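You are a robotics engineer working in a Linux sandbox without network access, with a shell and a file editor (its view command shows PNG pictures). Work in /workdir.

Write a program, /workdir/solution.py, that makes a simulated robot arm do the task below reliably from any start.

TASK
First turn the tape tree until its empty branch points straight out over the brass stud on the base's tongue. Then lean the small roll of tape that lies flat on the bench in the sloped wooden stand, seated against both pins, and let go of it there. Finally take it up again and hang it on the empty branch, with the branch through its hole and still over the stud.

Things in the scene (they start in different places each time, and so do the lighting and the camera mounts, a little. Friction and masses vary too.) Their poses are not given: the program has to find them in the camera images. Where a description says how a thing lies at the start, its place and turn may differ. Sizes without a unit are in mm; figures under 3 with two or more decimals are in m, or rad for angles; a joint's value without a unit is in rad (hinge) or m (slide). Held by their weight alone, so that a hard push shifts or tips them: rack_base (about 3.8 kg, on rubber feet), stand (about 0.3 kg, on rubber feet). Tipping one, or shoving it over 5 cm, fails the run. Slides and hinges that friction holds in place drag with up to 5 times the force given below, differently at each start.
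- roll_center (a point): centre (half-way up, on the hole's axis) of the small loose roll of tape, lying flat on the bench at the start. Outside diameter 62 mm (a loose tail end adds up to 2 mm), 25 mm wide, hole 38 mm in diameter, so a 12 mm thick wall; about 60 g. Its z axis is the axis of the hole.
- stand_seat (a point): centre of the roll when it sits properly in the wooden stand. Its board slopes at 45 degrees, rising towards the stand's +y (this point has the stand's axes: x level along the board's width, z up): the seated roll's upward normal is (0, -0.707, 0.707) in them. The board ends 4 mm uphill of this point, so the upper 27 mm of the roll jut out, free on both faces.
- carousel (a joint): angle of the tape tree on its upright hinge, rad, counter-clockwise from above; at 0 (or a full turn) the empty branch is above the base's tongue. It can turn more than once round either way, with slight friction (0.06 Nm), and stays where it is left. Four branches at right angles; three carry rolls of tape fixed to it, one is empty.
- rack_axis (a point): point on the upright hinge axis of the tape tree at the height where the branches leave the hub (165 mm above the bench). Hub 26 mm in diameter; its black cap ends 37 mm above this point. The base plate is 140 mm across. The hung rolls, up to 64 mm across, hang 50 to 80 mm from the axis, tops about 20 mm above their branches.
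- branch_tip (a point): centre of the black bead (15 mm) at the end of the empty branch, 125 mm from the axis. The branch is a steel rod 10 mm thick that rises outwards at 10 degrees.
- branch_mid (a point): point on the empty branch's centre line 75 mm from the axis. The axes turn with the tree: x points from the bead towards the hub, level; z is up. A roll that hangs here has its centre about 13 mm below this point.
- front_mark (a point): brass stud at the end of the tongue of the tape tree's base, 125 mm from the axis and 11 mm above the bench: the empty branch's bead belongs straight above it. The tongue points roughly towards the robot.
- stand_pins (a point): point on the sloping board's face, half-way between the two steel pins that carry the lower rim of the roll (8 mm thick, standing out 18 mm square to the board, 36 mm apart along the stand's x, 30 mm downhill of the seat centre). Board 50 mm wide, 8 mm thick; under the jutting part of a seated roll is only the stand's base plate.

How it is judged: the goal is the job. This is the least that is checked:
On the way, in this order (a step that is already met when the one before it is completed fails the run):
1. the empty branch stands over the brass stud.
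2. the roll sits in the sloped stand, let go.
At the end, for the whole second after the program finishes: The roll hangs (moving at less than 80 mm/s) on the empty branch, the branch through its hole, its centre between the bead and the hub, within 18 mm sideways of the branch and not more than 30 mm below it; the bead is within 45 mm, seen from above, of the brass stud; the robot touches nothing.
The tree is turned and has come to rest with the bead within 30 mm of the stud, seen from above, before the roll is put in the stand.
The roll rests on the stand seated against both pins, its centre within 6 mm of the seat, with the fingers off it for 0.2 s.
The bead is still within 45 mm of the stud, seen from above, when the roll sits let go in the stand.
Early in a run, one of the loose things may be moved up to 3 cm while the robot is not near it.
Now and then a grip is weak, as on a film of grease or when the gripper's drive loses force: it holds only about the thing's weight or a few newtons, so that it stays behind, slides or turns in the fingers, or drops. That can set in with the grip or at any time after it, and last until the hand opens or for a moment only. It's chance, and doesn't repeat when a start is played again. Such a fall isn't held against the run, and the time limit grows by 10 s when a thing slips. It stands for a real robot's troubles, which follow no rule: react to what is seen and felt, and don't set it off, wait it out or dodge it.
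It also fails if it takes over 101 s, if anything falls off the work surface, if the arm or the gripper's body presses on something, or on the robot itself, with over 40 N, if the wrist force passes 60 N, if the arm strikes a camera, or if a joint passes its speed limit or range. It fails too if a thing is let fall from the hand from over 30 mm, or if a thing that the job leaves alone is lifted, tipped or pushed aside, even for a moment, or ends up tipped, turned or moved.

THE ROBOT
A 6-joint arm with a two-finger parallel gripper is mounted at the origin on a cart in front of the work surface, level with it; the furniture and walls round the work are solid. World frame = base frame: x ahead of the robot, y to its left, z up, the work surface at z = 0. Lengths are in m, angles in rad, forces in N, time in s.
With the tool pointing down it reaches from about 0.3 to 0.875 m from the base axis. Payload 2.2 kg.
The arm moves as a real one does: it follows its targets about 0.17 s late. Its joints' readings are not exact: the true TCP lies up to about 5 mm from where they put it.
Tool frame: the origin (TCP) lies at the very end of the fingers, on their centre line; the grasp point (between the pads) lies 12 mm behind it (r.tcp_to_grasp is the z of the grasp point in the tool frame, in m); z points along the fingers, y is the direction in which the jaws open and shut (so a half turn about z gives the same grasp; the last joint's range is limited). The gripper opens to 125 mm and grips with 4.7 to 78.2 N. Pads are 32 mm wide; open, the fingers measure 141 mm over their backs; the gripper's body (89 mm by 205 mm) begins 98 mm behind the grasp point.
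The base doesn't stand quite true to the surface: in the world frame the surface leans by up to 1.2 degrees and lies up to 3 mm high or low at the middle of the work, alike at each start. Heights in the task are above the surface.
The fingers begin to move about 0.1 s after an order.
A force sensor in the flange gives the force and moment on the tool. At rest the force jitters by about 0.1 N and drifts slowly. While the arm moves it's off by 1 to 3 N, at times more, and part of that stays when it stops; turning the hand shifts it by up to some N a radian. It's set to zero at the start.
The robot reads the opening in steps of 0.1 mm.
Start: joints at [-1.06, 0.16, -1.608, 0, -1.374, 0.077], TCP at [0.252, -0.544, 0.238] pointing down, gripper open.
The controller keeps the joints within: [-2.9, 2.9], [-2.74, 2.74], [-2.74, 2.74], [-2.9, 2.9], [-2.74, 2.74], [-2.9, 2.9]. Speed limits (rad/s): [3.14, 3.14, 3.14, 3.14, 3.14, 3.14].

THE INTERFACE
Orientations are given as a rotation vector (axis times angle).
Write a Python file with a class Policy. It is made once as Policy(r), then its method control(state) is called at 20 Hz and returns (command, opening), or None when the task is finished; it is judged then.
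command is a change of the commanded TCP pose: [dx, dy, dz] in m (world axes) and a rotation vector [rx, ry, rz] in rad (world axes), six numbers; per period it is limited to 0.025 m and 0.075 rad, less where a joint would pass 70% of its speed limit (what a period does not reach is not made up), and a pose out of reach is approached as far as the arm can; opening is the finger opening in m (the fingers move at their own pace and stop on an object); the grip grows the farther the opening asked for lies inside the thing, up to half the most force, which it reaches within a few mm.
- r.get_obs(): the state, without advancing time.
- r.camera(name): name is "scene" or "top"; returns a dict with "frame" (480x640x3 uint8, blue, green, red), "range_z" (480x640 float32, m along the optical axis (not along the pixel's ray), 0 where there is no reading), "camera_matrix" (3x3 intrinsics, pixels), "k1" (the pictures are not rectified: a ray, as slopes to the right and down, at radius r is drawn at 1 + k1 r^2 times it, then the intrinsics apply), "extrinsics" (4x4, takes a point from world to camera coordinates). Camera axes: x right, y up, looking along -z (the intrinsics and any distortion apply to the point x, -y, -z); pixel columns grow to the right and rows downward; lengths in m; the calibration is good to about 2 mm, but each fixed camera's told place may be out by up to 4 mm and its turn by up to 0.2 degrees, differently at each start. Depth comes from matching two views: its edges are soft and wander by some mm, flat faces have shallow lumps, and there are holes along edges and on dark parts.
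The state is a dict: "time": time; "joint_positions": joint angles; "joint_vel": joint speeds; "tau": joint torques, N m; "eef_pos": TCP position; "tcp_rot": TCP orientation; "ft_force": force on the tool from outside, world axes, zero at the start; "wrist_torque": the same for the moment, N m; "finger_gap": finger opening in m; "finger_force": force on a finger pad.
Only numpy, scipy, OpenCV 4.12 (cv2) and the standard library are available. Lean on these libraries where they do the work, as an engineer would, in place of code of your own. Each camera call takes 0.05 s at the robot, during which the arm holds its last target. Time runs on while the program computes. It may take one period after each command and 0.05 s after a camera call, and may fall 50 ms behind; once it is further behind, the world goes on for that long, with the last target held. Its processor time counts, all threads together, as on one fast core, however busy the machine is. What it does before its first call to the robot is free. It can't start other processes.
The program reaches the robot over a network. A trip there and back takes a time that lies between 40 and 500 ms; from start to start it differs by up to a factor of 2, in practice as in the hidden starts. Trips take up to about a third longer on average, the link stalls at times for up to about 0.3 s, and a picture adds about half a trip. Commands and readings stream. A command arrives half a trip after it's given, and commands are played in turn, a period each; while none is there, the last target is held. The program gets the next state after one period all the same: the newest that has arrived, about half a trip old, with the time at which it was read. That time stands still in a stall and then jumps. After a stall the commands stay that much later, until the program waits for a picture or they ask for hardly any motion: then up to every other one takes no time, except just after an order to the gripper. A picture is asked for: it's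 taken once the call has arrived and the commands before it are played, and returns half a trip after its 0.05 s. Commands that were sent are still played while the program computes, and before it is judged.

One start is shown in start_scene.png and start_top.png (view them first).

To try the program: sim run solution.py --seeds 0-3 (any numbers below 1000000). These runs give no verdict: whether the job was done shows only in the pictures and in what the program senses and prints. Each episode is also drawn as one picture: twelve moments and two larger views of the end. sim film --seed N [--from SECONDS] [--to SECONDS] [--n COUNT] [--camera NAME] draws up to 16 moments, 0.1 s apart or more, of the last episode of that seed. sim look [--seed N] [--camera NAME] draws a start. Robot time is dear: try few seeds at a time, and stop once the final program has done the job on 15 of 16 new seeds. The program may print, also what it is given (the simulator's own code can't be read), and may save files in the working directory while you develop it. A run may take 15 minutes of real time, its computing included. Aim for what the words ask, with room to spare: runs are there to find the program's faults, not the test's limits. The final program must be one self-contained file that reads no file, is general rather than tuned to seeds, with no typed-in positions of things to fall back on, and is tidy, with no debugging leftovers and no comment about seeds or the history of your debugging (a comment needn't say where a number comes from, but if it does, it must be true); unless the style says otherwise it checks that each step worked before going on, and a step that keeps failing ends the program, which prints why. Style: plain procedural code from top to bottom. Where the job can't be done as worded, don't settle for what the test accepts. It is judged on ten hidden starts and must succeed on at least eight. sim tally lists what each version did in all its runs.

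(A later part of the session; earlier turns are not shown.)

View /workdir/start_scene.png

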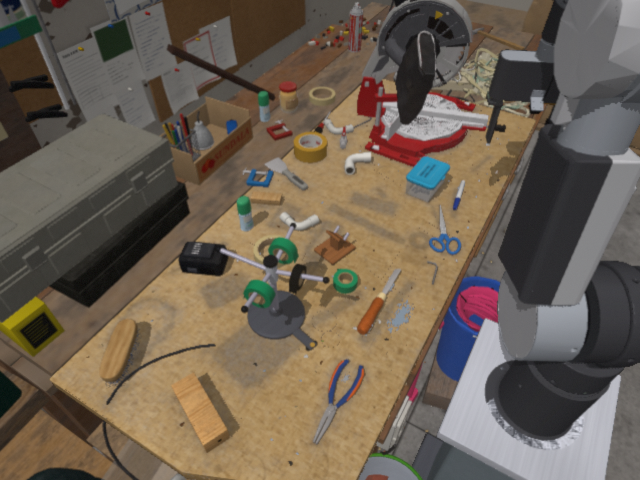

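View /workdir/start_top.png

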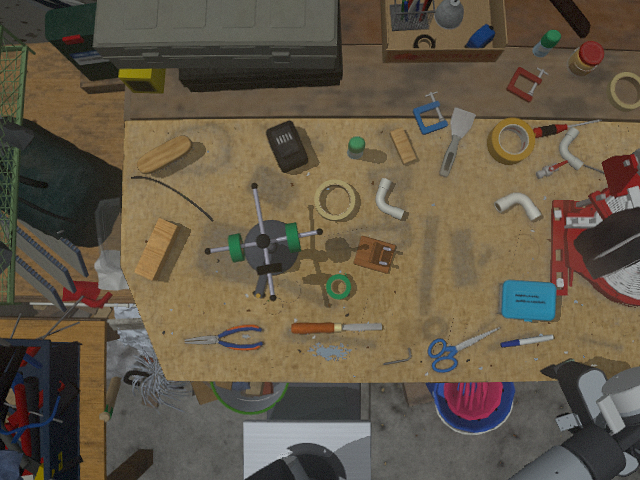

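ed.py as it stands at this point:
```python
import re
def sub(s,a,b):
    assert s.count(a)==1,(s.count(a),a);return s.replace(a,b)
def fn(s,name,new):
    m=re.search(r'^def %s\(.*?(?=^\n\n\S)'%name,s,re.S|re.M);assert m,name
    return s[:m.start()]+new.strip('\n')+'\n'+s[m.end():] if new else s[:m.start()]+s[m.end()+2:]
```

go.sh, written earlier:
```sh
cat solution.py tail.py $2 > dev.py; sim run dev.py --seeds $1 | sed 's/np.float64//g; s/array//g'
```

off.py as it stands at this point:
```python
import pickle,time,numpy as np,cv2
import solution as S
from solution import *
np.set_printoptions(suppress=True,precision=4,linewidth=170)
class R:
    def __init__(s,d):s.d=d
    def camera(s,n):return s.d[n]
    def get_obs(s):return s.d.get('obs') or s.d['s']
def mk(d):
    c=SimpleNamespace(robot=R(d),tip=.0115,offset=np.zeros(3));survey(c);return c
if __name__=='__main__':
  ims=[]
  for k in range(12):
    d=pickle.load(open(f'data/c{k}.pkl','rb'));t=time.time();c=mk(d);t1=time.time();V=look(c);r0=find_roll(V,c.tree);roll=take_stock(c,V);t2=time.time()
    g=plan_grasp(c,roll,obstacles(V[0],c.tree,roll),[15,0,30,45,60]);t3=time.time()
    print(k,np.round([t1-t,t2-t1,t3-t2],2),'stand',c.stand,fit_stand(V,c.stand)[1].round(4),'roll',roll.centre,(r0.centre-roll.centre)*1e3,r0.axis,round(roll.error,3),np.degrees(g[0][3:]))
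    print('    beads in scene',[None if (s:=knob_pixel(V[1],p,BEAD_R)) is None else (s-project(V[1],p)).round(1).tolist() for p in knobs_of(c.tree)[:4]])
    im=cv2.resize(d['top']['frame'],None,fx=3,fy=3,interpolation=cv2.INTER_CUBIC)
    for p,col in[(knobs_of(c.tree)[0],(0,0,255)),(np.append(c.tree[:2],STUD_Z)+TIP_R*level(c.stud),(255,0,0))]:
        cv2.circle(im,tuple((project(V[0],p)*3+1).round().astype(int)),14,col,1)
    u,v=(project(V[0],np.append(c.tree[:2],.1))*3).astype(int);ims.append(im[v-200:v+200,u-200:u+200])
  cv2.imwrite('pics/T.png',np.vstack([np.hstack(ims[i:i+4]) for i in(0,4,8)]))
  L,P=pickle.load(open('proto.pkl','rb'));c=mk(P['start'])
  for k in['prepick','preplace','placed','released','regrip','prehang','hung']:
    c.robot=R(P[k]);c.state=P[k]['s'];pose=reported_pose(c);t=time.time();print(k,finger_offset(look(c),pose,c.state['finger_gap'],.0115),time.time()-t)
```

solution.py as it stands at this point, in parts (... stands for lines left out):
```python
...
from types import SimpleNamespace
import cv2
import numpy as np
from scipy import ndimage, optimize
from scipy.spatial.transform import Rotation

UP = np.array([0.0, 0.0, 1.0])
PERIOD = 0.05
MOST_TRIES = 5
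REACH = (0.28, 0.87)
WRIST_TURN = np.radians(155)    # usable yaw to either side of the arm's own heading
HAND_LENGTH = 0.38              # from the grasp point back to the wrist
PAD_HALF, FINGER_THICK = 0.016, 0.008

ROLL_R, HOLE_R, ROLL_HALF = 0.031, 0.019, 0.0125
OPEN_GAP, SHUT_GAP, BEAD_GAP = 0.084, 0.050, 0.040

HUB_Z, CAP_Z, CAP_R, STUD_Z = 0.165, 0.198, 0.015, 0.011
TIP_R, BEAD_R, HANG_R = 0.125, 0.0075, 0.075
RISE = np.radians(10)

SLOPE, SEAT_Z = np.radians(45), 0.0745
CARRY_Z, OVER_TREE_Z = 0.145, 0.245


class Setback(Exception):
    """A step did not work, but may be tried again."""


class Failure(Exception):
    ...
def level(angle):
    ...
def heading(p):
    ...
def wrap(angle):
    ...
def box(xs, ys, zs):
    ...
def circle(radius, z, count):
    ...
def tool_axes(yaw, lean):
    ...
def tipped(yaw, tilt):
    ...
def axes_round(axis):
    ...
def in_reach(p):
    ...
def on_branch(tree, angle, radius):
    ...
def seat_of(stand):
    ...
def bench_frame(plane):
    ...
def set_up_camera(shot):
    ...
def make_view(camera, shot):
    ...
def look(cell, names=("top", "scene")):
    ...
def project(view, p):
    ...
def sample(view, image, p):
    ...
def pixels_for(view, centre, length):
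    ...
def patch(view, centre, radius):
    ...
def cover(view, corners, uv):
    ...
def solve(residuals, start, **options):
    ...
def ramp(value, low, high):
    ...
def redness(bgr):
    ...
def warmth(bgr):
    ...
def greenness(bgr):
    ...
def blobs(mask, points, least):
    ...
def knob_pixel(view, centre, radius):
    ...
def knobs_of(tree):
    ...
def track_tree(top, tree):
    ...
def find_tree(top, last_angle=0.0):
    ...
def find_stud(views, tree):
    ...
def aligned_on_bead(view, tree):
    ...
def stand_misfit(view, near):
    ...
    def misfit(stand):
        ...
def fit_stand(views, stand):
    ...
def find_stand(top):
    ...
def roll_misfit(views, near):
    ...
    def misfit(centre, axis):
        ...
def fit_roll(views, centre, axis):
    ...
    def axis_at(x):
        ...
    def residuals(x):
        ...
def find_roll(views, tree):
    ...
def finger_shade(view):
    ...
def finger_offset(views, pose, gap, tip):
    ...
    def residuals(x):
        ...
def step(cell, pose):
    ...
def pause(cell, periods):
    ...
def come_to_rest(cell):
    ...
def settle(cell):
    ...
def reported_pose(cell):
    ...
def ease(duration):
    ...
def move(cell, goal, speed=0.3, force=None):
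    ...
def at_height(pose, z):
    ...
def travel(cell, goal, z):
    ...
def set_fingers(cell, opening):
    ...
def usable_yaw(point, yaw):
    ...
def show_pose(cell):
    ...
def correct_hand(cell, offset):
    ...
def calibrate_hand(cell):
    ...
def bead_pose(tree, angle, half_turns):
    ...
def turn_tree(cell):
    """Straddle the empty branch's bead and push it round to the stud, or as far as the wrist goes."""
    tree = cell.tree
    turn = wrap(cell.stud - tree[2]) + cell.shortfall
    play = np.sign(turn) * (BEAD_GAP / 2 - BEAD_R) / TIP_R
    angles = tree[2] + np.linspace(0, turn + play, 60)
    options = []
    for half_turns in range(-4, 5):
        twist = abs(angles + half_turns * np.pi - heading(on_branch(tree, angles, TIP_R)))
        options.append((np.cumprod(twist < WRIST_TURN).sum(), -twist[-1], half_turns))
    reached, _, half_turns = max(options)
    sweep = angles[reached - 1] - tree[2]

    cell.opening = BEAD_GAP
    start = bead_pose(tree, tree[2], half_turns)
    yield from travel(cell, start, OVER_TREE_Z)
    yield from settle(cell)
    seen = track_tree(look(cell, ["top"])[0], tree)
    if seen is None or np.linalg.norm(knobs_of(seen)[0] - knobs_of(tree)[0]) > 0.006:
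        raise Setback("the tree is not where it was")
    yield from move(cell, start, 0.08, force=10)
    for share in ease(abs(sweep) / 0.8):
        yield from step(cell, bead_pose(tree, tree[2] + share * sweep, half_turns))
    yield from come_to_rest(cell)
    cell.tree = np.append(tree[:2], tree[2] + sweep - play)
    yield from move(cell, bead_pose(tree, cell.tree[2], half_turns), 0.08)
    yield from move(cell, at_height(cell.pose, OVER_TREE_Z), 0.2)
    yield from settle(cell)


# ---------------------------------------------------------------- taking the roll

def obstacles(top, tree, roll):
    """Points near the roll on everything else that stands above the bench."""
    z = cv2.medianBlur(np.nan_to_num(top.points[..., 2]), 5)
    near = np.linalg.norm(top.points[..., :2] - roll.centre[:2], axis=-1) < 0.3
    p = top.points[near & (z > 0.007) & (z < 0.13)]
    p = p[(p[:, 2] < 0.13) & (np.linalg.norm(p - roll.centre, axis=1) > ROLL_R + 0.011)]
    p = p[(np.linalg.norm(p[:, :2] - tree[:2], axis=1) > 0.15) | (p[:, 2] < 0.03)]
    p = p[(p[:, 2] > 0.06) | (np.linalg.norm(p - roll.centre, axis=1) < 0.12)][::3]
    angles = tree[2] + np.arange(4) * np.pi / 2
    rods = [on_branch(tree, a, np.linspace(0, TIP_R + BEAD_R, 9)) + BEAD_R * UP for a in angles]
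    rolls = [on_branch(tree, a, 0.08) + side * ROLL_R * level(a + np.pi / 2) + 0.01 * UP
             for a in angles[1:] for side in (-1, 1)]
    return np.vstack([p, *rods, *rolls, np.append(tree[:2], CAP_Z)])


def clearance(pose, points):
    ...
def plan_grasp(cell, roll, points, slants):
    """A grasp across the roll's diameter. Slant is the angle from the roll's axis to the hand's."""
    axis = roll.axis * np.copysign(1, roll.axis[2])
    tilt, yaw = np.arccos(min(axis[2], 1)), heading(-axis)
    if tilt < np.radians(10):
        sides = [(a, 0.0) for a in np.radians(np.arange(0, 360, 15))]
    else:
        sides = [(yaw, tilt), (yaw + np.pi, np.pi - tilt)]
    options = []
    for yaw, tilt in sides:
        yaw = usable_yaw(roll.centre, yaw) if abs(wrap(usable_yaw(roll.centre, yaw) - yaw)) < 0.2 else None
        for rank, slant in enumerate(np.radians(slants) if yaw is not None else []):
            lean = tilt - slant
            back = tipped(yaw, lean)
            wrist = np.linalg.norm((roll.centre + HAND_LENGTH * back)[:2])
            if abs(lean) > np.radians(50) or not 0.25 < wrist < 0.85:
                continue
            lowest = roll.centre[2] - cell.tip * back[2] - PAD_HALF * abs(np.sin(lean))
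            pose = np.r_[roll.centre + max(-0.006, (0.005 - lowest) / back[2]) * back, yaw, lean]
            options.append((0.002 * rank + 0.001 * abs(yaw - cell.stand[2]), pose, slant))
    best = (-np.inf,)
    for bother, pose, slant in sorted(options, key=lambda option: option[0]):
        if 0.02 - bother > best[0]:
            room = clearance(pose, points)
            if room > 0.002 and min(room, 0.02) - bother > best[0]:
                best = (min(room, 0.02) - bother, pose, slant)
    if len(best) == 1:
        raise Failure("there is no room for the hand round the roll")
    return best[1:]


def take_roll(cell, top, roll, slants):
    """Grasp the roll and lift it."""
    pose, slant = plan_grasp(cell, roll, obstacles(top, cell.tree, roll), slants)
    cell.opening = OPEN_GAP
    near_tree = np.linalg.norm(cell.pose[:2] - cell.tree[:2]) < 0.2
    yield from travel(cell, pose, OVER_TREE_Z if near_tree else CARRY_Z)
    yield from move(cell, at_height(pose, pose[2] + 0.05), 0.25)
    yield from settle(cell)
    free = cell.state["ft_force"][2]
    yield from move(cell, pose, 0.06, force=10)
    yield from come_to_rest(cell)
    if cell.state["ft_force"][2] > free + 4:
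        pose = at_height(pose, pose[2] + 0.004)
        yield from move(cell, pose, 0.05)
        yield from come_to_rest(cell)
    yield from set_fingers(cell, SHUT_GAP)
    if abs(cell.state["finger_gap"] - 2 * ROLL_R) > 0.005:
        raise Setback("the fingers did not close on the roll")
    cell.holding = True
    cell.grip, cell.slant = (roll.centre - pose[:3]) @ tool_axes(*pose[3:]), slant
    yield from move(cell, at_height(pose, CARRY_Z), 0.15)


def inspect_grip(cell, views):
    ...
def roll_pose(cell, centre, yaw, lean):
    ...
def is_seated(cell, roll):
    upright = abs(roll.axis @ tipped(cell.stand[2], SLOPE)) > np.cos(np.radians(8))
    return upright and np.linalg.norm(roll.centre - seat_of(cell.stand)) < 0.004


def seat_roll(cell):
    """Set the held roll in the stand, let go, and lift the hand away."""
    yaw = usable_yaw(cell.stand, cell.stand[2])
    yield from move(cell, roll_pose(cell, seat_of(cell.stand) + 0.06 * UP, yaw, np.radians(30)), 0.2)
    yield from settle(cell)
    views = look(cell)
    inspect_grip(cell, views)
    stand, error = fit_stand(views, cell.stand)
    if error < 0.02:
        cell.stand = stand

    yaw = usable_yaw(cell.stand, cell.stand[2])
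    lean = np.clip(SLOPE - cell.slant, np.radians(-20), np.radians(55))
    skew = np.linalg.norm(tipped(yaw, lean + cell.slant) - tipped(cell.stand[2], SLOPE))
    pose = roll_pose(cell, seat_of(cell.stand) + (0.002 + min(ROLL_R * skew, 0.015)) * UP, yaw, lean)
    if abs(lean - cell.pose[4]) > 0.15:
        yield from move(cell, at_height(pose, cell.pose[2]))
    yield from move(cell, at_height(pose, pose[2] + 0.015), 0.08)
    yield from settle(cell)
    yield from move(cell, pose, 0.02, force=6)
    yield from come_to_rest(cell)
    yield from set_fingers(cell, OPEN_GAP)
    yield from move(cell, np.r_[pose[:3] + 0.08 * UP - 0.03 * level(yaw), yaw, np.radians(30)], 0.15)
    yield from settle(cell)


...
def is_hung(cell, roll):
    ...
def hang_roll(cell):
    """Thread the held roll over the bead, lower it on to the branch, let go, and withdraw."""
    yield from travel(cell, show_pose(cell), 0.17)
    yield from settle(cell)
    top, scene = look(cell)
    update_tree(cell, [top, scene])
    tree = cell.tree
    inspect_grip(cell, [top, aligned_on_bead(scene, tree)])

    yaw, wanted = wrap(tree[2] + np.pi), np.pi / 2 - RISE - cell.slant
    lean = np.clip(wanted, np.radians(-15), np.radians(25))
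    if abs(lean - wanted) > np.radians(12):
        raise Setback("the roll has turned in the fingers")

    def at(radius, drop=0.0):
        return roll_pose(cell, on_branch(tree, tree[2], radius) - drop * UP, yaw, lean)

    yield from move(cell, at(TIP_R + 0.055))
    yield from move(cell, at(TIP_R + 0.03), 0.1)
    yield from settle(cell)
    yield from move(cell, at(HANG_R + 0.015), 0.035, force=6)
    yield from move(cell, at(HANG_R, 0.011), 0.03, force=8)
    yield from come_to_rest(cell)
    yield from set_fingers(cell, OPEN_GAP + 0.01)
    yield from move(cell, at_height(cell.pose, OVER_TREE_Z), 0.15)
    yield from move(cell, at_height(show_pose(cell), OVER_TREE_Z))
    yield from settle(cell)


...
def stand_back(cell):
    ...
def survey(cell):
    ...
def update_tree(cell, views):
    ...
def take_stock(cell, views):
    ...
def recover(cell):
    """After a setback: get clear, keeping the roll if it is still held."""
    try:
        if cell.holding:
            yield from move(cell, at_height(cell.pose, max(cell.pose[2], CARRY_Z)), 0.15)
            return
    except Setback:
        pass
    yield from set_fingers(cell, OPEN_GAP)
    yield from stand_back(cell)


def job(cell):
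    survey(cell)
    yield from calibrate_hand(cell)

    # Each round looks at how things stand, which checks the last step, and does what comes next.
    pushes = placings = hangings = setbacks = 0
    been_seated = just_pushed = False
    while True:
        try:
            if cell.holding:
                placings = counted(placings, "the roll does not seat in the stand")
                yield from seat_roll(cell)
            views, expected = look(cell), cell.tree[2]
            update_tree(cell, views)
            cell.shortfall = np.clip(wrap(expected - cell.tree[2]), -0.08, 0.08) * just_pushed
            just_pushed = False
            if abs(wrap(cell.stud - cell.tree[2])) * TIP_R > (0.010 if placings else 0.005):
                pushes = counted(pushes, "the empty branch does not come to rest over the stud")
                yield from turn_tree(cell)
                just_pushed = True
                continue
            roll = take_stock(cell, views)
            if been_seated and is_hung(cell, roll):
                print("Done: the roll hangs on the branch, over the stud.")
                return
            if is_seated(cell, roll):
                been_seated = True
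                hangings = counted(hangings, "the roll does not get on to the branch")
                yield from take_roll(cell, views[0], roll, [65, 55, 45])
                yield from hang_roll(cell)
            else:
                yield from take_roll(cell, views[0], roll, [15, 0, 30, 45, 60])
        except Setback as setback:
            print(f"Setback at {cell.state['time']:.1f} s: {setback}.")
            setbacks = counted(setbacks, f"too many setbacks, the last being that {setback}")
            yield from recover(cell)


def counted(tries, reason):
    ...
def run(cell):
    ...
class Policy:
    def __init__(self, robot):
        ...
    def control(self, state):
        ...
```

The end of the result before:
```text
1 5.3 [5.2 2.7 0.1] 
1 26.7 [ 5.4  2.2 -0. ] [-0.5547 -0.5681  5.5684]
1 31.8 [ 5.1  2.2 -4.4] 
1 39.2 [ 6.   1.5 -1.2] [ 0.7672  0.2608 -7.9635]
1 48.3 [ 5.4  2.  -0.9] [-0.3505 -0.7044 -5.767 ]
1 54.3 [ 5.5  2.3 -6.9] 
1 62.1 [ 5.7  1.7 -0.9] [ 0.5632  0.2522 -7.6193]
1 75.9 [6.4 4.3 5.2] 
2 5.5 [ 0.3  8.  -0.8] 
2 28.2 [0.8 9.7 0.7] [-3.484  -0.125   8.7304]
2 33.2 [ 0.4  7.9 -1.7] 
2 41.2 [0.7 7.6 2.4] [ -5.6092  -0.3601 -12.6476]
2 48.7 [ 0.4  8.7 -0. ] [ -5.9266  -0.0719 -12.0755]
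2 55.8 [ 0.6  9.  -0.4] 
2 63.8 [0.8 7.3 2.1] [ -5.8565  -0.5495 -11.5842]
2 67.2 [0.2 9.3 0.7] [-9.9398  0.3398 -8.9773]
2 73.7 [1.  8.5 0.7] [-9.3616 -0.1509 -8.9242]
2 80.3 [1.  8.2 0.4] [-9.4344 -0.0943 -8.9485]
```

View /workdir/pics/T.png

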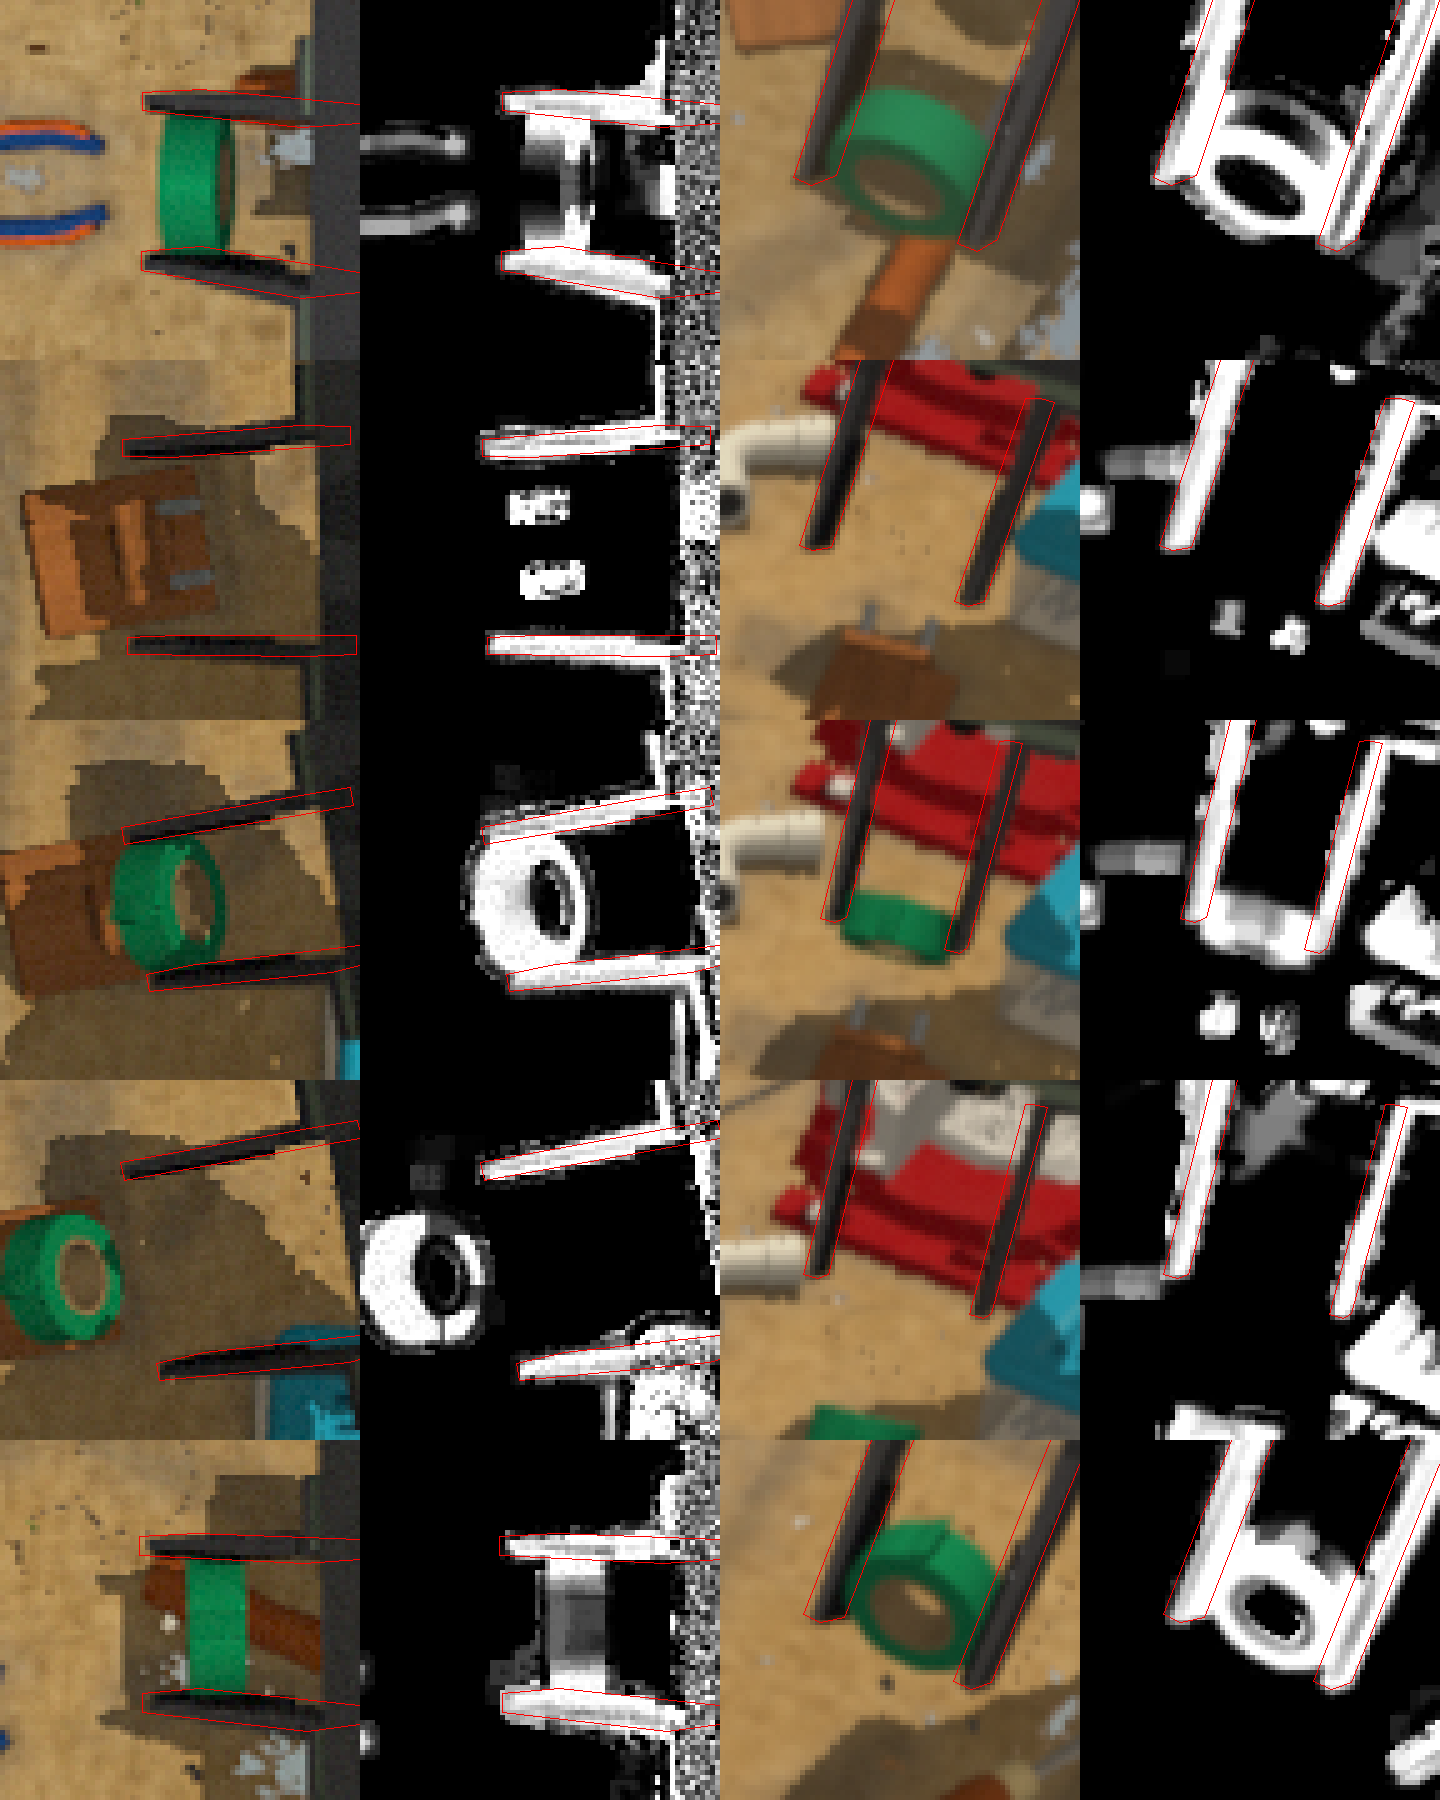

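```bash
cd /workdir; cat > e3.py <<'E'
from ed import *
s=open('solution.py').read()
s=fn(s,'move','''
def least_time(start, goal, speed):
    """The time for a straight move at an even pace that the hand and the outer joints can keep."""
    poses = np.linspace(start, goal, 21)
    swing = np.diff([heading(pose[:3] + HAND_LENGTH * tipped(*pose[3:])) for pose in poses])
    twist = np.diff(poses[:, 3]) - swing
    return max(np.linalg.norm((goal - start)[:3]) / speed, np.linalg.norm((goal - start)[3:]) / 1.35,
               20 * abs(swing).max() / 1.5, 20 * abs(twist).max() / 1.8)


def move(cell, goal, speed=0.4, force=None):
    """Go straight to goal. With a force limit, back out and give up when it is passed."""
    start, rest, passed = cell.pose, cell.state["ft_force"], []
    for share in ease(least_time(start, goal, speed)):
        passed.append(cell.pose)
        yield from step(cell, start + share * (goal - start))
        if force and np.linalg.norm(cell.state["ft_force"] - rest) > force:
            for pose in passed[::-2]:
                yield from step(cell, pose)
            raise Setback("the hand met something in its way")
''')
s=sub(s,"(0.005 - lowest)","(0.008 - lowest)")
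s=sub(s,"def obstacles(top, tree, roll):\n","def obstacles(cell, top, roll):\n")
s=sub(s,'''    z = cv2.medianBlur(np.nan_to''','''    tree = cell.tree
    z = cv2.medianBlur(np.nan_to''')
s=sub(s,'''    p = p[(p[:, 2] > 0.06)''','''    if is_seated(cell, roll):
        p = p[np.linalg.norm(p[:, :2] - cell.stand[:2], axis=1) > 0.06]
    p = p[(p[:, 2] > 0.06)''')
s=sub(s,"obstacles(top, cell.tree, roll)","obstacles(cell, top, roll)")
open('solution.py','w').write(s)
E
python3 e3.py; sed -i 's/obstacles(V\[0\],c.tree,roll)/obstacles(c,V[0],roll)/' off.py
cat > x1.py <<'E'
def job(cell):
    survey(cell)
    yield from calibrate_hand(cell)
    yield from stand_back(cell)
    for dn,du in [(-1,3),(-3,3),(-2,-1),(0,7),(-3,-3)]:
        views=look(cell);roll=take_stock(cell,views)
        yield from take_roll(cell,views[0],roll,[15])
        yaw=cell.stand[2]
        yield from move(cell, roll_pose(cell, seat_of(cell.stand) + 0.05 * UP, yaw, np.radians(30)), 0.2)
        yield from settle(cell)
        inspect_grip(cell,look(cell))
        n=tipped(yaw,SLOPE);u=tipped(yaw,-SLOPE);at=lambda a,b:roll_pose(cell,seat_of(cell.stand)+a*1e-3*n+b*1e-3*u,yaw,SLOPE-cell.slant)
        yield from move(cell,at(5,max(du,3)),.1);yield from settle(cell);f0=cell.state['ft_force'];A=tool_axes(yaw,SLOPE)
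        for a,b in [(a,max(du,3)) for a in range(2,dn-1,-1)]+[(dn,b) for b in range(2,du-1,-1)]:
            yield from move(cell,at(a,b),.02);yield from pause(cell,7);print('   ',a,b,(cell.state['ft_force']-f0)@A)
        yield from set_fingers(cell, OPEN_GAP)
        yield from move(cell, np.r_[cell.pose[:3] + 0.08 * UP - 0.03 * level(yaw), yaw, np.radians(30)], 0.15)
        yield from settle(cell);print('RESULT for',dn,du)
    take_stock(cell,look(cell))
E
bash go.sh 2 x1.py | grep -v correct_hand
```

```text
seed 2: ran (80.65 s, 0.35 s of it while the program computed)
  peaks (forces smoothed over 0.04 s; joint_speed as a share of its limit): {'wrist_N': 27.77, 'joint_speed': 0.67}
  printed:
      0.0 track_tree (([597.3, 232.1,  59.3]), 'err mm', (129.3))
      9.1 take_stock (([514.8,  27.7,  12.5]), ([  0.,   0., 100.]), (0.05), 'stand', ([ 505.7, -286.3,   75.9]), 'vs seat', ([173. , -67.8, 260.7]), 'vs branch', ([-41.4, 217.9, 165.7]))
      9.1 plan_grasp (([516.9,  25.7,  23.2, -45. , -15. ]), 'room', 30)
     14.6 set_fingers (61.1, 39.1, ([0.5, 0.3, 0.6]))
     18.7 inspect_grip (([2.3, 0. , 8.2]), (14.4))
        2 3 [ 1.9 -1.4 -7.9]
        1 3 [  2.8  -1.6 -10.4]
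        0 3 [  3.5  -2.1 -12.7]
        -1 3 [  4.5  -2.6 -14.8]
     23.6 set_fingers (84.0, 0.0, ([-2. ,  1.2,  0.5]))
    RESULT for -1 3
     24.9 take_stock (([ 505.9, -285.7,   74.4]), ([-16., -59.,  79.]), (0.076), 'stand', ([ 505.7, -286.3,   75.9]), 'vs seat', ([0.3, 0. , 0.5]), 'vs branch', ([111.1, 491.9, 103.8]))
     24.9 plan_grasp (([ 506.5, -283.5,   68.9,   75.1,   22.5]), 'room', 14)
     28.4 set_fingers (61.0, 39.1, ([-2.3,  1.7,  0.8]))
     30.2 inspect_grip (([ 1.1,  0. , -8. ]), (14.0))
        2 3 [ 0.6 -0.3 -0.7]
        1 3 [ 0.7 -0.5 -2.5]
        0 3 [ 2.4 -1.1 -6.9]
        -1 3 [ 3.6 -1.7 -9.8]
        -2 3 [  4.8  -2.5 -13.3]
        -3 3 [  5.6  -3.1 -16.2]
     36.3 set_fingers (84.0, 0.0, ([-2.4,  1.3,  0.8]))
    RESULT for -3 3
     37.5 take_stock (([ 505.9, -285.7,   74.5]), ([-16., -59.,  79.]), (0.073), 'stand', ([ 505.7, -286.3,   75.9]), 'vs seat', ([0.4, 0. , 0.4]), 'vs branch', ([111. , 491.8, 103.7]))
     37.5 plan_grasp (([ 506.5, -283.5,   68.9,   74.9,   22.6]), 'room', 39)
     41.1 set_fingers (61.0, 39.1, ([-2.3,  1.6,  0.7]))
     42.9 inspect_grip (([ 0. ,  0. , -5.8]), (13.8))
        2 3 [ 1.7 -1.2 -8.1]
        1 3 [  2.5  -1.3 -11.1]
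        0 3 [  3.6  -2.3 -13.5]
        -1 3 [  4.   -1.6 -14.2]
        -2 3 [  4.3  -2.  -14.8]
        -2 2 [  5.7  -1.2 -15.1]
        -2 1 [  6.4  -0.3 -15. ]
        -2 0 [  7.3  -1.2 -16.7]
        -2 -1 [  9.4  -1.5 -18. ]
     50.7 set_fingers (84.0, 0.0, ([-1.5,  1.1,  0.4]))
    RESULT for -2 -1
     52.0 take_stock (([ 506.1, -285.7,   74.5]), ([-16., -59.,  79.]), (0.075), 'stand', ([ 505.7, -286.3,   75.9]), 'vs seat', ([0.4, 0.2, 0.5]), 'vs branch', ([111.2, 491.8, 103.8]))
     52.0 plan_grasp (([ 506.7, -283.5,   68.9,   74.6,   22.6]), 'room', 19)
     55.4 set_fingers (61.1, 39.1, ([-2.6,  1.7,  1.3]))
     57.2 inspect_grip (([ 1.2,  0. , -7.7]), (13.8))
        2 7 [-0.5  0.7 -0.5]
        1 7 [ 0.7  0.4 -2.9]
        0 7 [ 2.8 -0.4 -6.3]
     61.3 set_fingers (84.0, 0.0, ([-2. ,  1.3,  0.4]))
    RESULT for 0 7
     62.6 take_stock (([ 506. , -285.8,   74.4]), ([-16., -59.,  79.]), (0.074), 'stand', ([ 505.7, -286.3,   75.9]), 'vs seat', ([0.3, 0.1, 0.4]), 'vs branch', ([111.2, 491.9, 103.8]))
     62.6 plan_grasp (([ 506.6, -283.6,   68.9,   74.8,   22.4]), 'room', 27)
     66.1 set_fingers (61.1, 39.1, ([-2.3,  1. ,  0.8]))
     67.9 inspect_grip (([ 1.2,  0. , -7.6]), (14.0))
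        2 3 [ 1.4 -1.1 -7.6]
        1 3 [  2.7  -1.3 -10.2]
        0 3 [  3.5  -1.8 -12.5]
        -1 3 [  3.9  -1.8 -13.2]
        -2 3 [  4.6  -2.3 -13.5]
        -3 3 [  4.5  -1.7 -13.6]
        -3 2 [  6.5  -2.2 -15.5]
        -3 1 [  8.6  -1.5 -19. ]
        -3 0 [  8.7  -2.1 -20. ]
        -3 -1 [ 10.4  -2.4 -20.9]
        -3 -2 [ 12.5  -3.4 -22.1]
        -3 -3 [ 15.6  -3.8 -23.1]
     77.6 set_fingers (84.0, 0.0, ([-1.2,  0.7,  1. ]))
    RESULT for -3 -3
     78.9 take_stock (([ 506.4, -285.7,   74.5]), ([-17., -59.,  79.]), (0.072), 'stand', ([ 505.7, -286.3,   75.9]), 'vs seat', ([0.5, 0.5, 0.5]), 'vs branch', ([111.5, 491.6, 103.7]))
    log 3 qmax [1.08, 0.52, 2.05, 0.49, 1.69, 2.38]
seed 2 drawn, picture: /workdir/pics/film_17_2.png
1 run
```

```bash
cd /workdir; cat > e4.py <<'E'
from ed import *
s=open('solution.py').read()
s=sub(s,"SLOPE, SEAT_Z = np.radians(45), 0.0745\n","SLOPE, SEAT_Z = np.radians(45), 0.0745\nREST_TILT = np.radians(38)      # measured: a seated roll lies a little flatter than the board\n")
s=sub(s,"tipped(cell.stand[2], SLOPE)) > np.cos(np.radians(8))","tipped(cell.stand[2], REST_TILT)) > np.cos(np.radians(9))")
s=sub(s,"upright","leaning") if False else s.replace("upright = ","leaning = ").replace("return upright and","return leaning and")
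s=sub(s,'''    lean = np.clip(SLOPE - cell.slant, np.radians(-20), np.radians(55))
    skew = np.linalg.norm(tipped(yaw, lean + cell.slant) - tipped(cell.stand[2], SLOPE))
    pose = roll_pose(cell, seat_of(cell.stand) + (0.002 + min(ROLL_R * skew, 0.015)) * UP, yaw, lean)
    if abs(lean - cell.pose[4]) > 0.15:
        yield from move(cell, at_height(pose, cell.pose[2]))
    yield from move(cell, at_height(pose, pose[2] + 0.015), 0.08)
    yield from settle(cell)
    yield from move(cell, pose, 0.02, force=6)
''','''    lean = np.clip(REST_TILT - cell.slant, np.radians(-20), np.radians(55))
    skew = np.linalg.norm(tipped(yaw, lean + cell.slant) - tipped(cell.stand[2], REST_TILT))
    slack = (0.002 + min(ROLL_R * skew, 0.015)) * UP + 0.002 * tipped(cell.stand[2], -SLOPE)
    pose = roll_pose(cell, seat_of(cell.stand) + slack, yaw, lean)
    yield from move(cell, at_height(pose, pose[2] + 0.025), 0.1)
    yield from move(cell, pose, 0.03, force=10)
''')
s=sub(s,"seat_of(cell.stand) + 0.06 * UP, yaw, np.radians(30)), 0.2)","seat_of(cell.stand) + 0.06 * UP, yaw, np.radians(30)), 0.3)")
s=sub(s,'''    lean = np.clip(wanted, np.radians(-15), np.radians(25))
    if abs(lean - wanted) > np.radians(12):
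''','''    room = np.linalg.norm(on_branch(tree, tree[2], TIP_R + 0.05)[:2]) - WRIST_REACH[0]
    lean = np.clip(wanted, np.radians(-15), np.arcsin(min(room / HAND_LENGTH, 0.6)))
    if abs(lean - wanted) > np.radians(15):
        cell.for_hanging = False
''')
s=sub(s,"at(TIP_R + 0.055)","at(TIP_R + 0.05)")
s=sub(s,"not 0.25 < wrist < 0.85","not WRIST_REACH[0] < wrist < WRIST_REACH[1]")
s=sub(s,"HAND_LENGTH = 0.38","WRIST_REACH = (0.23, 0.85)      # usable distances of the wrist from the base axis\nHAND_LENGTH = 0.38")
s=sub(s,'''            if cell.holding:
                placings''','''            if cell.holding and cell.for_hanging:
                hangings = counted(hangings, "the roll does not get on to the branch")
                yield from hang_roll(cell)
            elif cell.holding:
                placings''')
s=sub(s,'''            if is_seated(cell, roll):
                been_seated = True
                hangings = counted(hangings, "the roll does not get on to the branch")
                yield from take_roll(cell, views[0], roll, [65, 55, 45])
                yield from hang_roll(cell)
            else:
                yield from take_roll(cell, views[0], roll, [15, 0, 30, 45, 60])
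''','''            cell.for_hanging = is_seated(cell, roll)
            been_seated = been_seated or cell.for_hanging
            slants = [62, 54, 46] if cell.for_hanging else [10, 0, 20, 30, 45, 60]
            yield from take_roll(cell, views[0], roll, slants)
''')
open('solution.py','w').write(s)
E
python3 e4.py; cat >> tail.py <<'E'
_mv=move
def move(cell,goal,speed=.4,force=None):
    n=len(_L);f0=cell.state['ft_force']
    yield from _mv(cell,goal,speed,force)
    if force: _M.append((n,f0,force))
_M=[]
_cr=come_to_rest
def come_to_rest(cell):
    r=yield from _cr(cell)
    if _M:
        n,f0,force=_M[0];_M.clear();F=np.array([l['ft_force']-f0 for l in _L[n:]]);print(_t(),'  guarded',force,'peak',F[np.linalg.norm(F,axis=1).argmax()])
    if r>.002:print(_t(),'  miss',round(r*1e3,1))
    return r
E
bash go.sh 0-3
```

```text
seed 0: ran (52.42 s, 0.4 s of it while the program computed)
  peaks (forces smoothed over 0.04 s; joint_speed as a share of its limit): {'wrist_N': 4.09, 'joint_speed': 0.7}
  printed:
      0.0 track_tree (([582.4, 115.3,  70.9]), 'err mm', (154.6))
      4.6   miss 4.3
      5.0 correct_hand [5.2 2.7 0.3]
      5.0 track_tree (([592. , 128.5,  70.9]), 'err mm', (-201.4))
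     10.5 track_tree (([592.1, 128.1,  70.9]), 'err mm', (-201.5))
     14.9   guarded 10 peak [-11.7   4.6   1. ]
     16.4 track_tree (([592.1, 128.3, 162.7]), 'err mm', (-1.2))
     16.4 take_stock (([540.6, -59.3,  12.5]), ([  0.,   0., 100.]), (0.049), 'stand', ([ 547.9, -183.4,  127.2]), 'vs seat', ([ 29.2,  69.1, 116.9]), 'vs branch', ([ -81.5, -194.4,  165.7]))
     16.4 plan_grasp (([541. , -61. ,  22.1, -75. , -10. ]), 'room', 26)
     21.1   guarded 10 peak [-1.4 -0.7 -0.7]
     21.6 set_fingers (61.1, 39.1, ([ 0.7, -0.1,  1.6]))
     26.5 correct_hand [ 5.1  2.  -0.3]
     26.5 correct_hand [ 4.8  1.8 -0.3]
     26.5 inspect_grip (([-0.7, -0. ,  9.3]), (9.3))
     29.2   guarded 10 peak [ 0.7 -1.2  1. ]
     29.8 set_fingers (84.0, 0.0, ([ -1.6, -11.2,  -2.5]))
     31.2 track_tree (([591.9, 128.6, 162.7]), 'err mm', (-1.3))
     31.2 take_stock (([ 547.4, -182.7,   73.2]), ([ 37., -50.,  78.]), (0.038), 'stand', ([ 547.8, -183.3,  127.2]), 'vs seat', ([-0.4,  0. ,  1.4]), 'vs branch', ([-125.4, -310.4,  105. ]))
     31.2 plan_grasp (([ 548.4, -184. ,   67.5,  126.8,  -15.7]), 'room', 17)
     35.0   guarded 10 peak [-0.5 -1.2  1. ]
     35.5 set_fingers (61.2, 39.1, ([ -1.5, -12.2,   1.6]))
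     38.6 track_tree (([591.9, 128.6, 162.6]), 'err mm', (-1.4))
     38.6 aligned_on_bead [-0.7  2.4]
     38.6 correct_hand [ 5.8  2.2 -3.3]
     38.6 correct_hand [ 5.9  2.2 -3.3]
     38.6 inspect_grip (([ 1. ,  0. , -9.1]), (53.9))
     46.2   guarded 6 peak [ 0.1  1.  -0.9]
     46.8 set_fingers (94.0, 0.0, ([-4.6, -1.3, -2.3]))
     50.6 track_tree (([592. , 128.5, 162.6]), 'err mm', (-1.3))
     50.6 take_stock (([526.2, 149.3, 163.7]), ([ 94., -28., -17.]), (0.051), 'stand', ([ 547.9, -183.4,  127.2]), 'vs seat', ([259.7, 183.8, 133.5]), 'vs branch', ([-6.1,  0.2, 14.5]))
    Done: the roll hangs on the branch, over the stud.
    log 6 qmax [1.06, 0.93, 2.63, 0.68, 1.75, 2.69]
seed 1: ran (50.83 s, 0.48 s of it while the program computed)
  peaks (forces smoothed over 0.04 s; joint_speed as a share of its limit): {'wrist_N': 3.25, 'joint_speed': 0.69}
  printed:
      0.0 track_tree (([563.6, 206.6,  63.5]), 'err mm', (138.6))
      4.8   miss 4.3
      5.2 correct_hand [ 0.4  7.7 -0.9]
      5.2 track_tree (([554.8, 188. , 333.6]), 'err mm', (301.5))
      9.4 track_tree (([554.5, 188.7, 333.9]), 'err mm', (301.9))
     14.8   guarded 10 peak [10.7 -1.   1.9]
     16.4 track_tree (([554.8, 188. , 195.6]), 'err mm', (0.2))
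     16.4 take_stock (([549.3, -93.7,  12.5]), ([  0.,   0., 100.]), (0.056), 'stand', ([ 524.8, -364.3,   98.6]), 'vs seat', ([142.7,  64.8, 230.4]), 'vs branch', ([   6. , -269.9,  165.7]))
     16.4 plan_grasp (([548.9, -92.1,  22.1, 105. , -10. ]), 'room', 59)
     21.6   guarded 10 peak [ 0.9  0.3 -0.2]
     22.1 set_fingers (60.9, 39.1, ([-5.2,  7.9,  0.4]))
     25.2 correct_hand [ 0.9  9.1 -0.3]
     25.2 correct_hand [ 0.8  9.1 -0.3]
     25.2 inspect_grip (([-4.7, -0. ,  9.1]), (8.8))
     28.0   guarded 10 peak [-0.  -1.   1.4]
     28.7 set_fingers (84.0, 0.0, ([-3.4,  5. ,  1.4]))
     30.0 track_tree (([554.8, 188.1, 195.6]), 'err mm', (0.2))
     30.0 take_stock (([ 524.8, -363.3,   75. ]), ([  9., -61.,  79.]), (0.038), 'stand', ([ 524.8, -364.7,   98.5]), 'vs seat', ([1.3, 0.3, 0.7]), 'vs branch', ([ 101.9, -523.1,  103.2]))
     30.0 plan_grasp (([ 525.1, -365.7,   69.5,   98. ,  -24. ]), 'room', 38)
     33.9   guarded 10 peak [-0.1 -0.3  1.2]
     34.4 set_fingers (60.9, 39.1, ([-3.6,  8.8, -1.4]))
     37.7 track_tree (([554.8, 188.1, 195.6]), 'err mm', (0.2))
     37.7 aligned_on_bead [-0.1  0.4]
     37.7 correct_hand [0.8 7.6 1.7]
     37.7 correct_hand [0.3 7.6 1.7]
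     37.7 inspect_grip (([-4.9, -0. , -8.2]), (60.4))
     44.7   guarded 6 peak [-0.2 -1.7 -0.1]
     45.4 set_fingers (94.0, 0.0, ([-0.5,  4.9,  1.3]))
     48.7 track_tree (([554.8, 188.1, 195.6]), 'err mm', (0.2))
     48.7 take_stock (([498.2, 171.8, 161.3]), ([-94., -29.,  17.]), (0.057), 'stand', ([ 524.6, -364.3,   98.6]), 'vs seat', ([439.1,  53.9, 316.3]), 'vs branch', ([-16.1,  -0.4,  16.9]))
    Done: the roll hangs on the branch, over the stud.
    log 5 qmax [1.06, 0.76, 2.51, 0.64, 1.77, 2.52]
seed 2: ran (49.28 s, 0.15 s of it while the program computed)
  peaks (forces smoothed over 0.04 s; joint_speed as a share of its limit): {'wrist_N': 2.85, 'joint_speed': 0.45}
  printed:
      0.0 track_tree (([597.3, 232.1,  59.3]), 'err mm', (129.3))
      4.6   miss 4.3
      4.9 correct_hand [ 6.1  3.2 -4.8]
      4.9 track_tree (([597.2, 232.1, 329.3]), 'err mm', (355.7))
      8.7 track_tree None
    Setback at 8.7 s: the tree is not where it was.
      9.6 set_fingers (84.0, 0.0, ([-3. ,  0.2, -0. ]))
     13.3 track_tree (([597.3, 232.1, 329.3]), 'err mm', (355.7))
     17.2 track_tree None
    Setback at 17.2 s: the tree is not where it was.
     18.0 set_fingers (83.9, 0.0, ([-3.2, -0.1, -0.2]))
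     21.7 track_tree (([597.2, 232.1, 329.3]), 'err mm', (355.6))
     25.8 track_tree None
    Setback at 25.8 s: the tree is not where it was.
     26.5 set_fingers (83.9, 0.0, ([-2.9, -0.2, -0.1]))
     30.2 track_tree (([597.3, 232.1, 329.3]), 'err mm', (355.7))
     34.3 track_tree None
    Setback at 34.3 s: the tree is not where it was.
     35.2 set_fingers (83.9, 0.0, ([-3.1, -0.3, -0.1]))
     39.0 track_tree (([597.2, 232.1, 329.3]), 'err mm', (355.7))
     43.0 track_tree None
    Setback at 43.0 s: the tree is not where it was.
     43.8 set_fingers (83.9, 0.0, ([-3. ,  0.3, -0.1]))
     47.5 track_tree (([597.3, 232.1, 329.3]), 'err mm', (355.7))
    Giving up: the empty branch does not come to rest over the stud.
    log 4 qmax [1.08, 0.52, 1.87, 0.42, 1.69, 2.38]
seed 3: ran (49.07 s, 0.52 s of it while the program computed)
  peaks (forces smoothed over 0.04 s; joint_speed as a share of its limit): {'wrist_N': 6.64, 'joint_speed': 0.69}
  printed:
      0.0 track_tree (([559.7, 188.6,  75.8]), 'err mm', (165.5))
      4.6   miss 4.3
      4.9 correct_hand [3.9 3.6 4.3]
      4.9 track_tree None
      4.9 track_tree (([539.6, 188.9,  75.8]), 'err mm', (-234.1))
      8.5 track_tree (([539.9, 188.8, 345.8]), 'err mm', (354.4))
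     14.4   guarded 10 peak [-1.4  2.6  1.6]
     15.9 track_tree (([540. , 189.4, 185.3]), 'err mm', (4.4))
     15.9 take_stock (([432.5, -93.2,  12.5]), ([  0.,   0., 100.]), (0.052), 'stand', ([ 542.4, -262.1,   70.9]), 'vs seat', ([  43.5, -159.2,  131.1]), 'vs branch', ([  58.3, -271.4,  165.7]))
     15.9 plan_grasp (([432.9, -91.6,  22.1,  75. , -10. ]), 'room', 23)
     20.7   guarded 10 peak [1.  0.8 1. ]
     21.2 set_fingers (61.2, 39.1, ([-2.3, -1.1,  0.7]))
     24.0 correct_hand [4.5 5.3 6.9]
     24.0 correct_hand [5.7 4.8 6.9]
     24.0 inspect_grip (([-4. ,  0. ,  4.1]), (9.3))
     26.7   guarded 10 peak [0.4 2.3 4.3]
     27.3 set_fingers (84.0, 0.0, ([-2.7, -1.2, -1.1]))
     28.6 track_tree (([539.8, 189.1, 185.4]), 'err mm', (4.5))
     28.6 take_stock (([ 542.7, -261.5,   74.5]), ([-20., -56.,  80.]), (0.039), 'stand', ([ 542.4, -262.5,   70.9]), 'vs seat', ([0.7, 0. , 0.7]), 'vs branch', ([ -35.9, -449. ,  103.7]))
     28.6 plan_grasp (([ 541.9, -263.9,   69. ,   70.3,  -25.1]), 'room', 21)
     32.3   guarded 10 peak [ 0.1 -1.6 -0.4]
     32.8 set_fingers (60.5, 39.1, ([-2.2, -1.3,  0.7]))
     36.0 track_tree (([539.9, 189.2, 185.3]), 'err mm', (4.4))
     36.0 aligned_on_bead [-0.1  1.7]
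     36.0 correct_hand [ 2.4 -1.3 -1.8]
     36.0 correct_hand [ 2.5 -1.3 -1.8]
     36.0 inspect_grip (([  1.9,   0. , -17.8]), (62.1))
     43.1   guarded 6 peak [-1.3 -0.1  0.4]
     43.7 set_fingers (94.0, 0.0, ([-1.8, -0.3, -0.7]))
     47.2 track_tree (([539.8, 189.2, 185.4]), 'err mm', (4.5))
     47.2 take_stock (([465.1, 181.6, 165.9]), ([-98., -10.,  17.]), (0.026), 'stand', ([ 542.5, -262.2,   70.8]), 'vs seat', ([ 343.1, -218.9,  213.9]), 'vs branch', ([ 0.1, -0.6, 12.4]))
    Done: the roll hangs on the branch, over the stud.
    log 7 qmax [1.06, 0.91, 2.59, 0.65, 1.67, 2.58]
seed 0 drawn, picture: /workdir/pics/film_21_0.png
seed 1 drawn, picture: /workdir/pics/film_21_1.png
seed 2 drawn, picture: /workdir/pics/film_21_2.png
seed 3 drawn, picture: /workdir/pics/film_21_3.png
4 run
```

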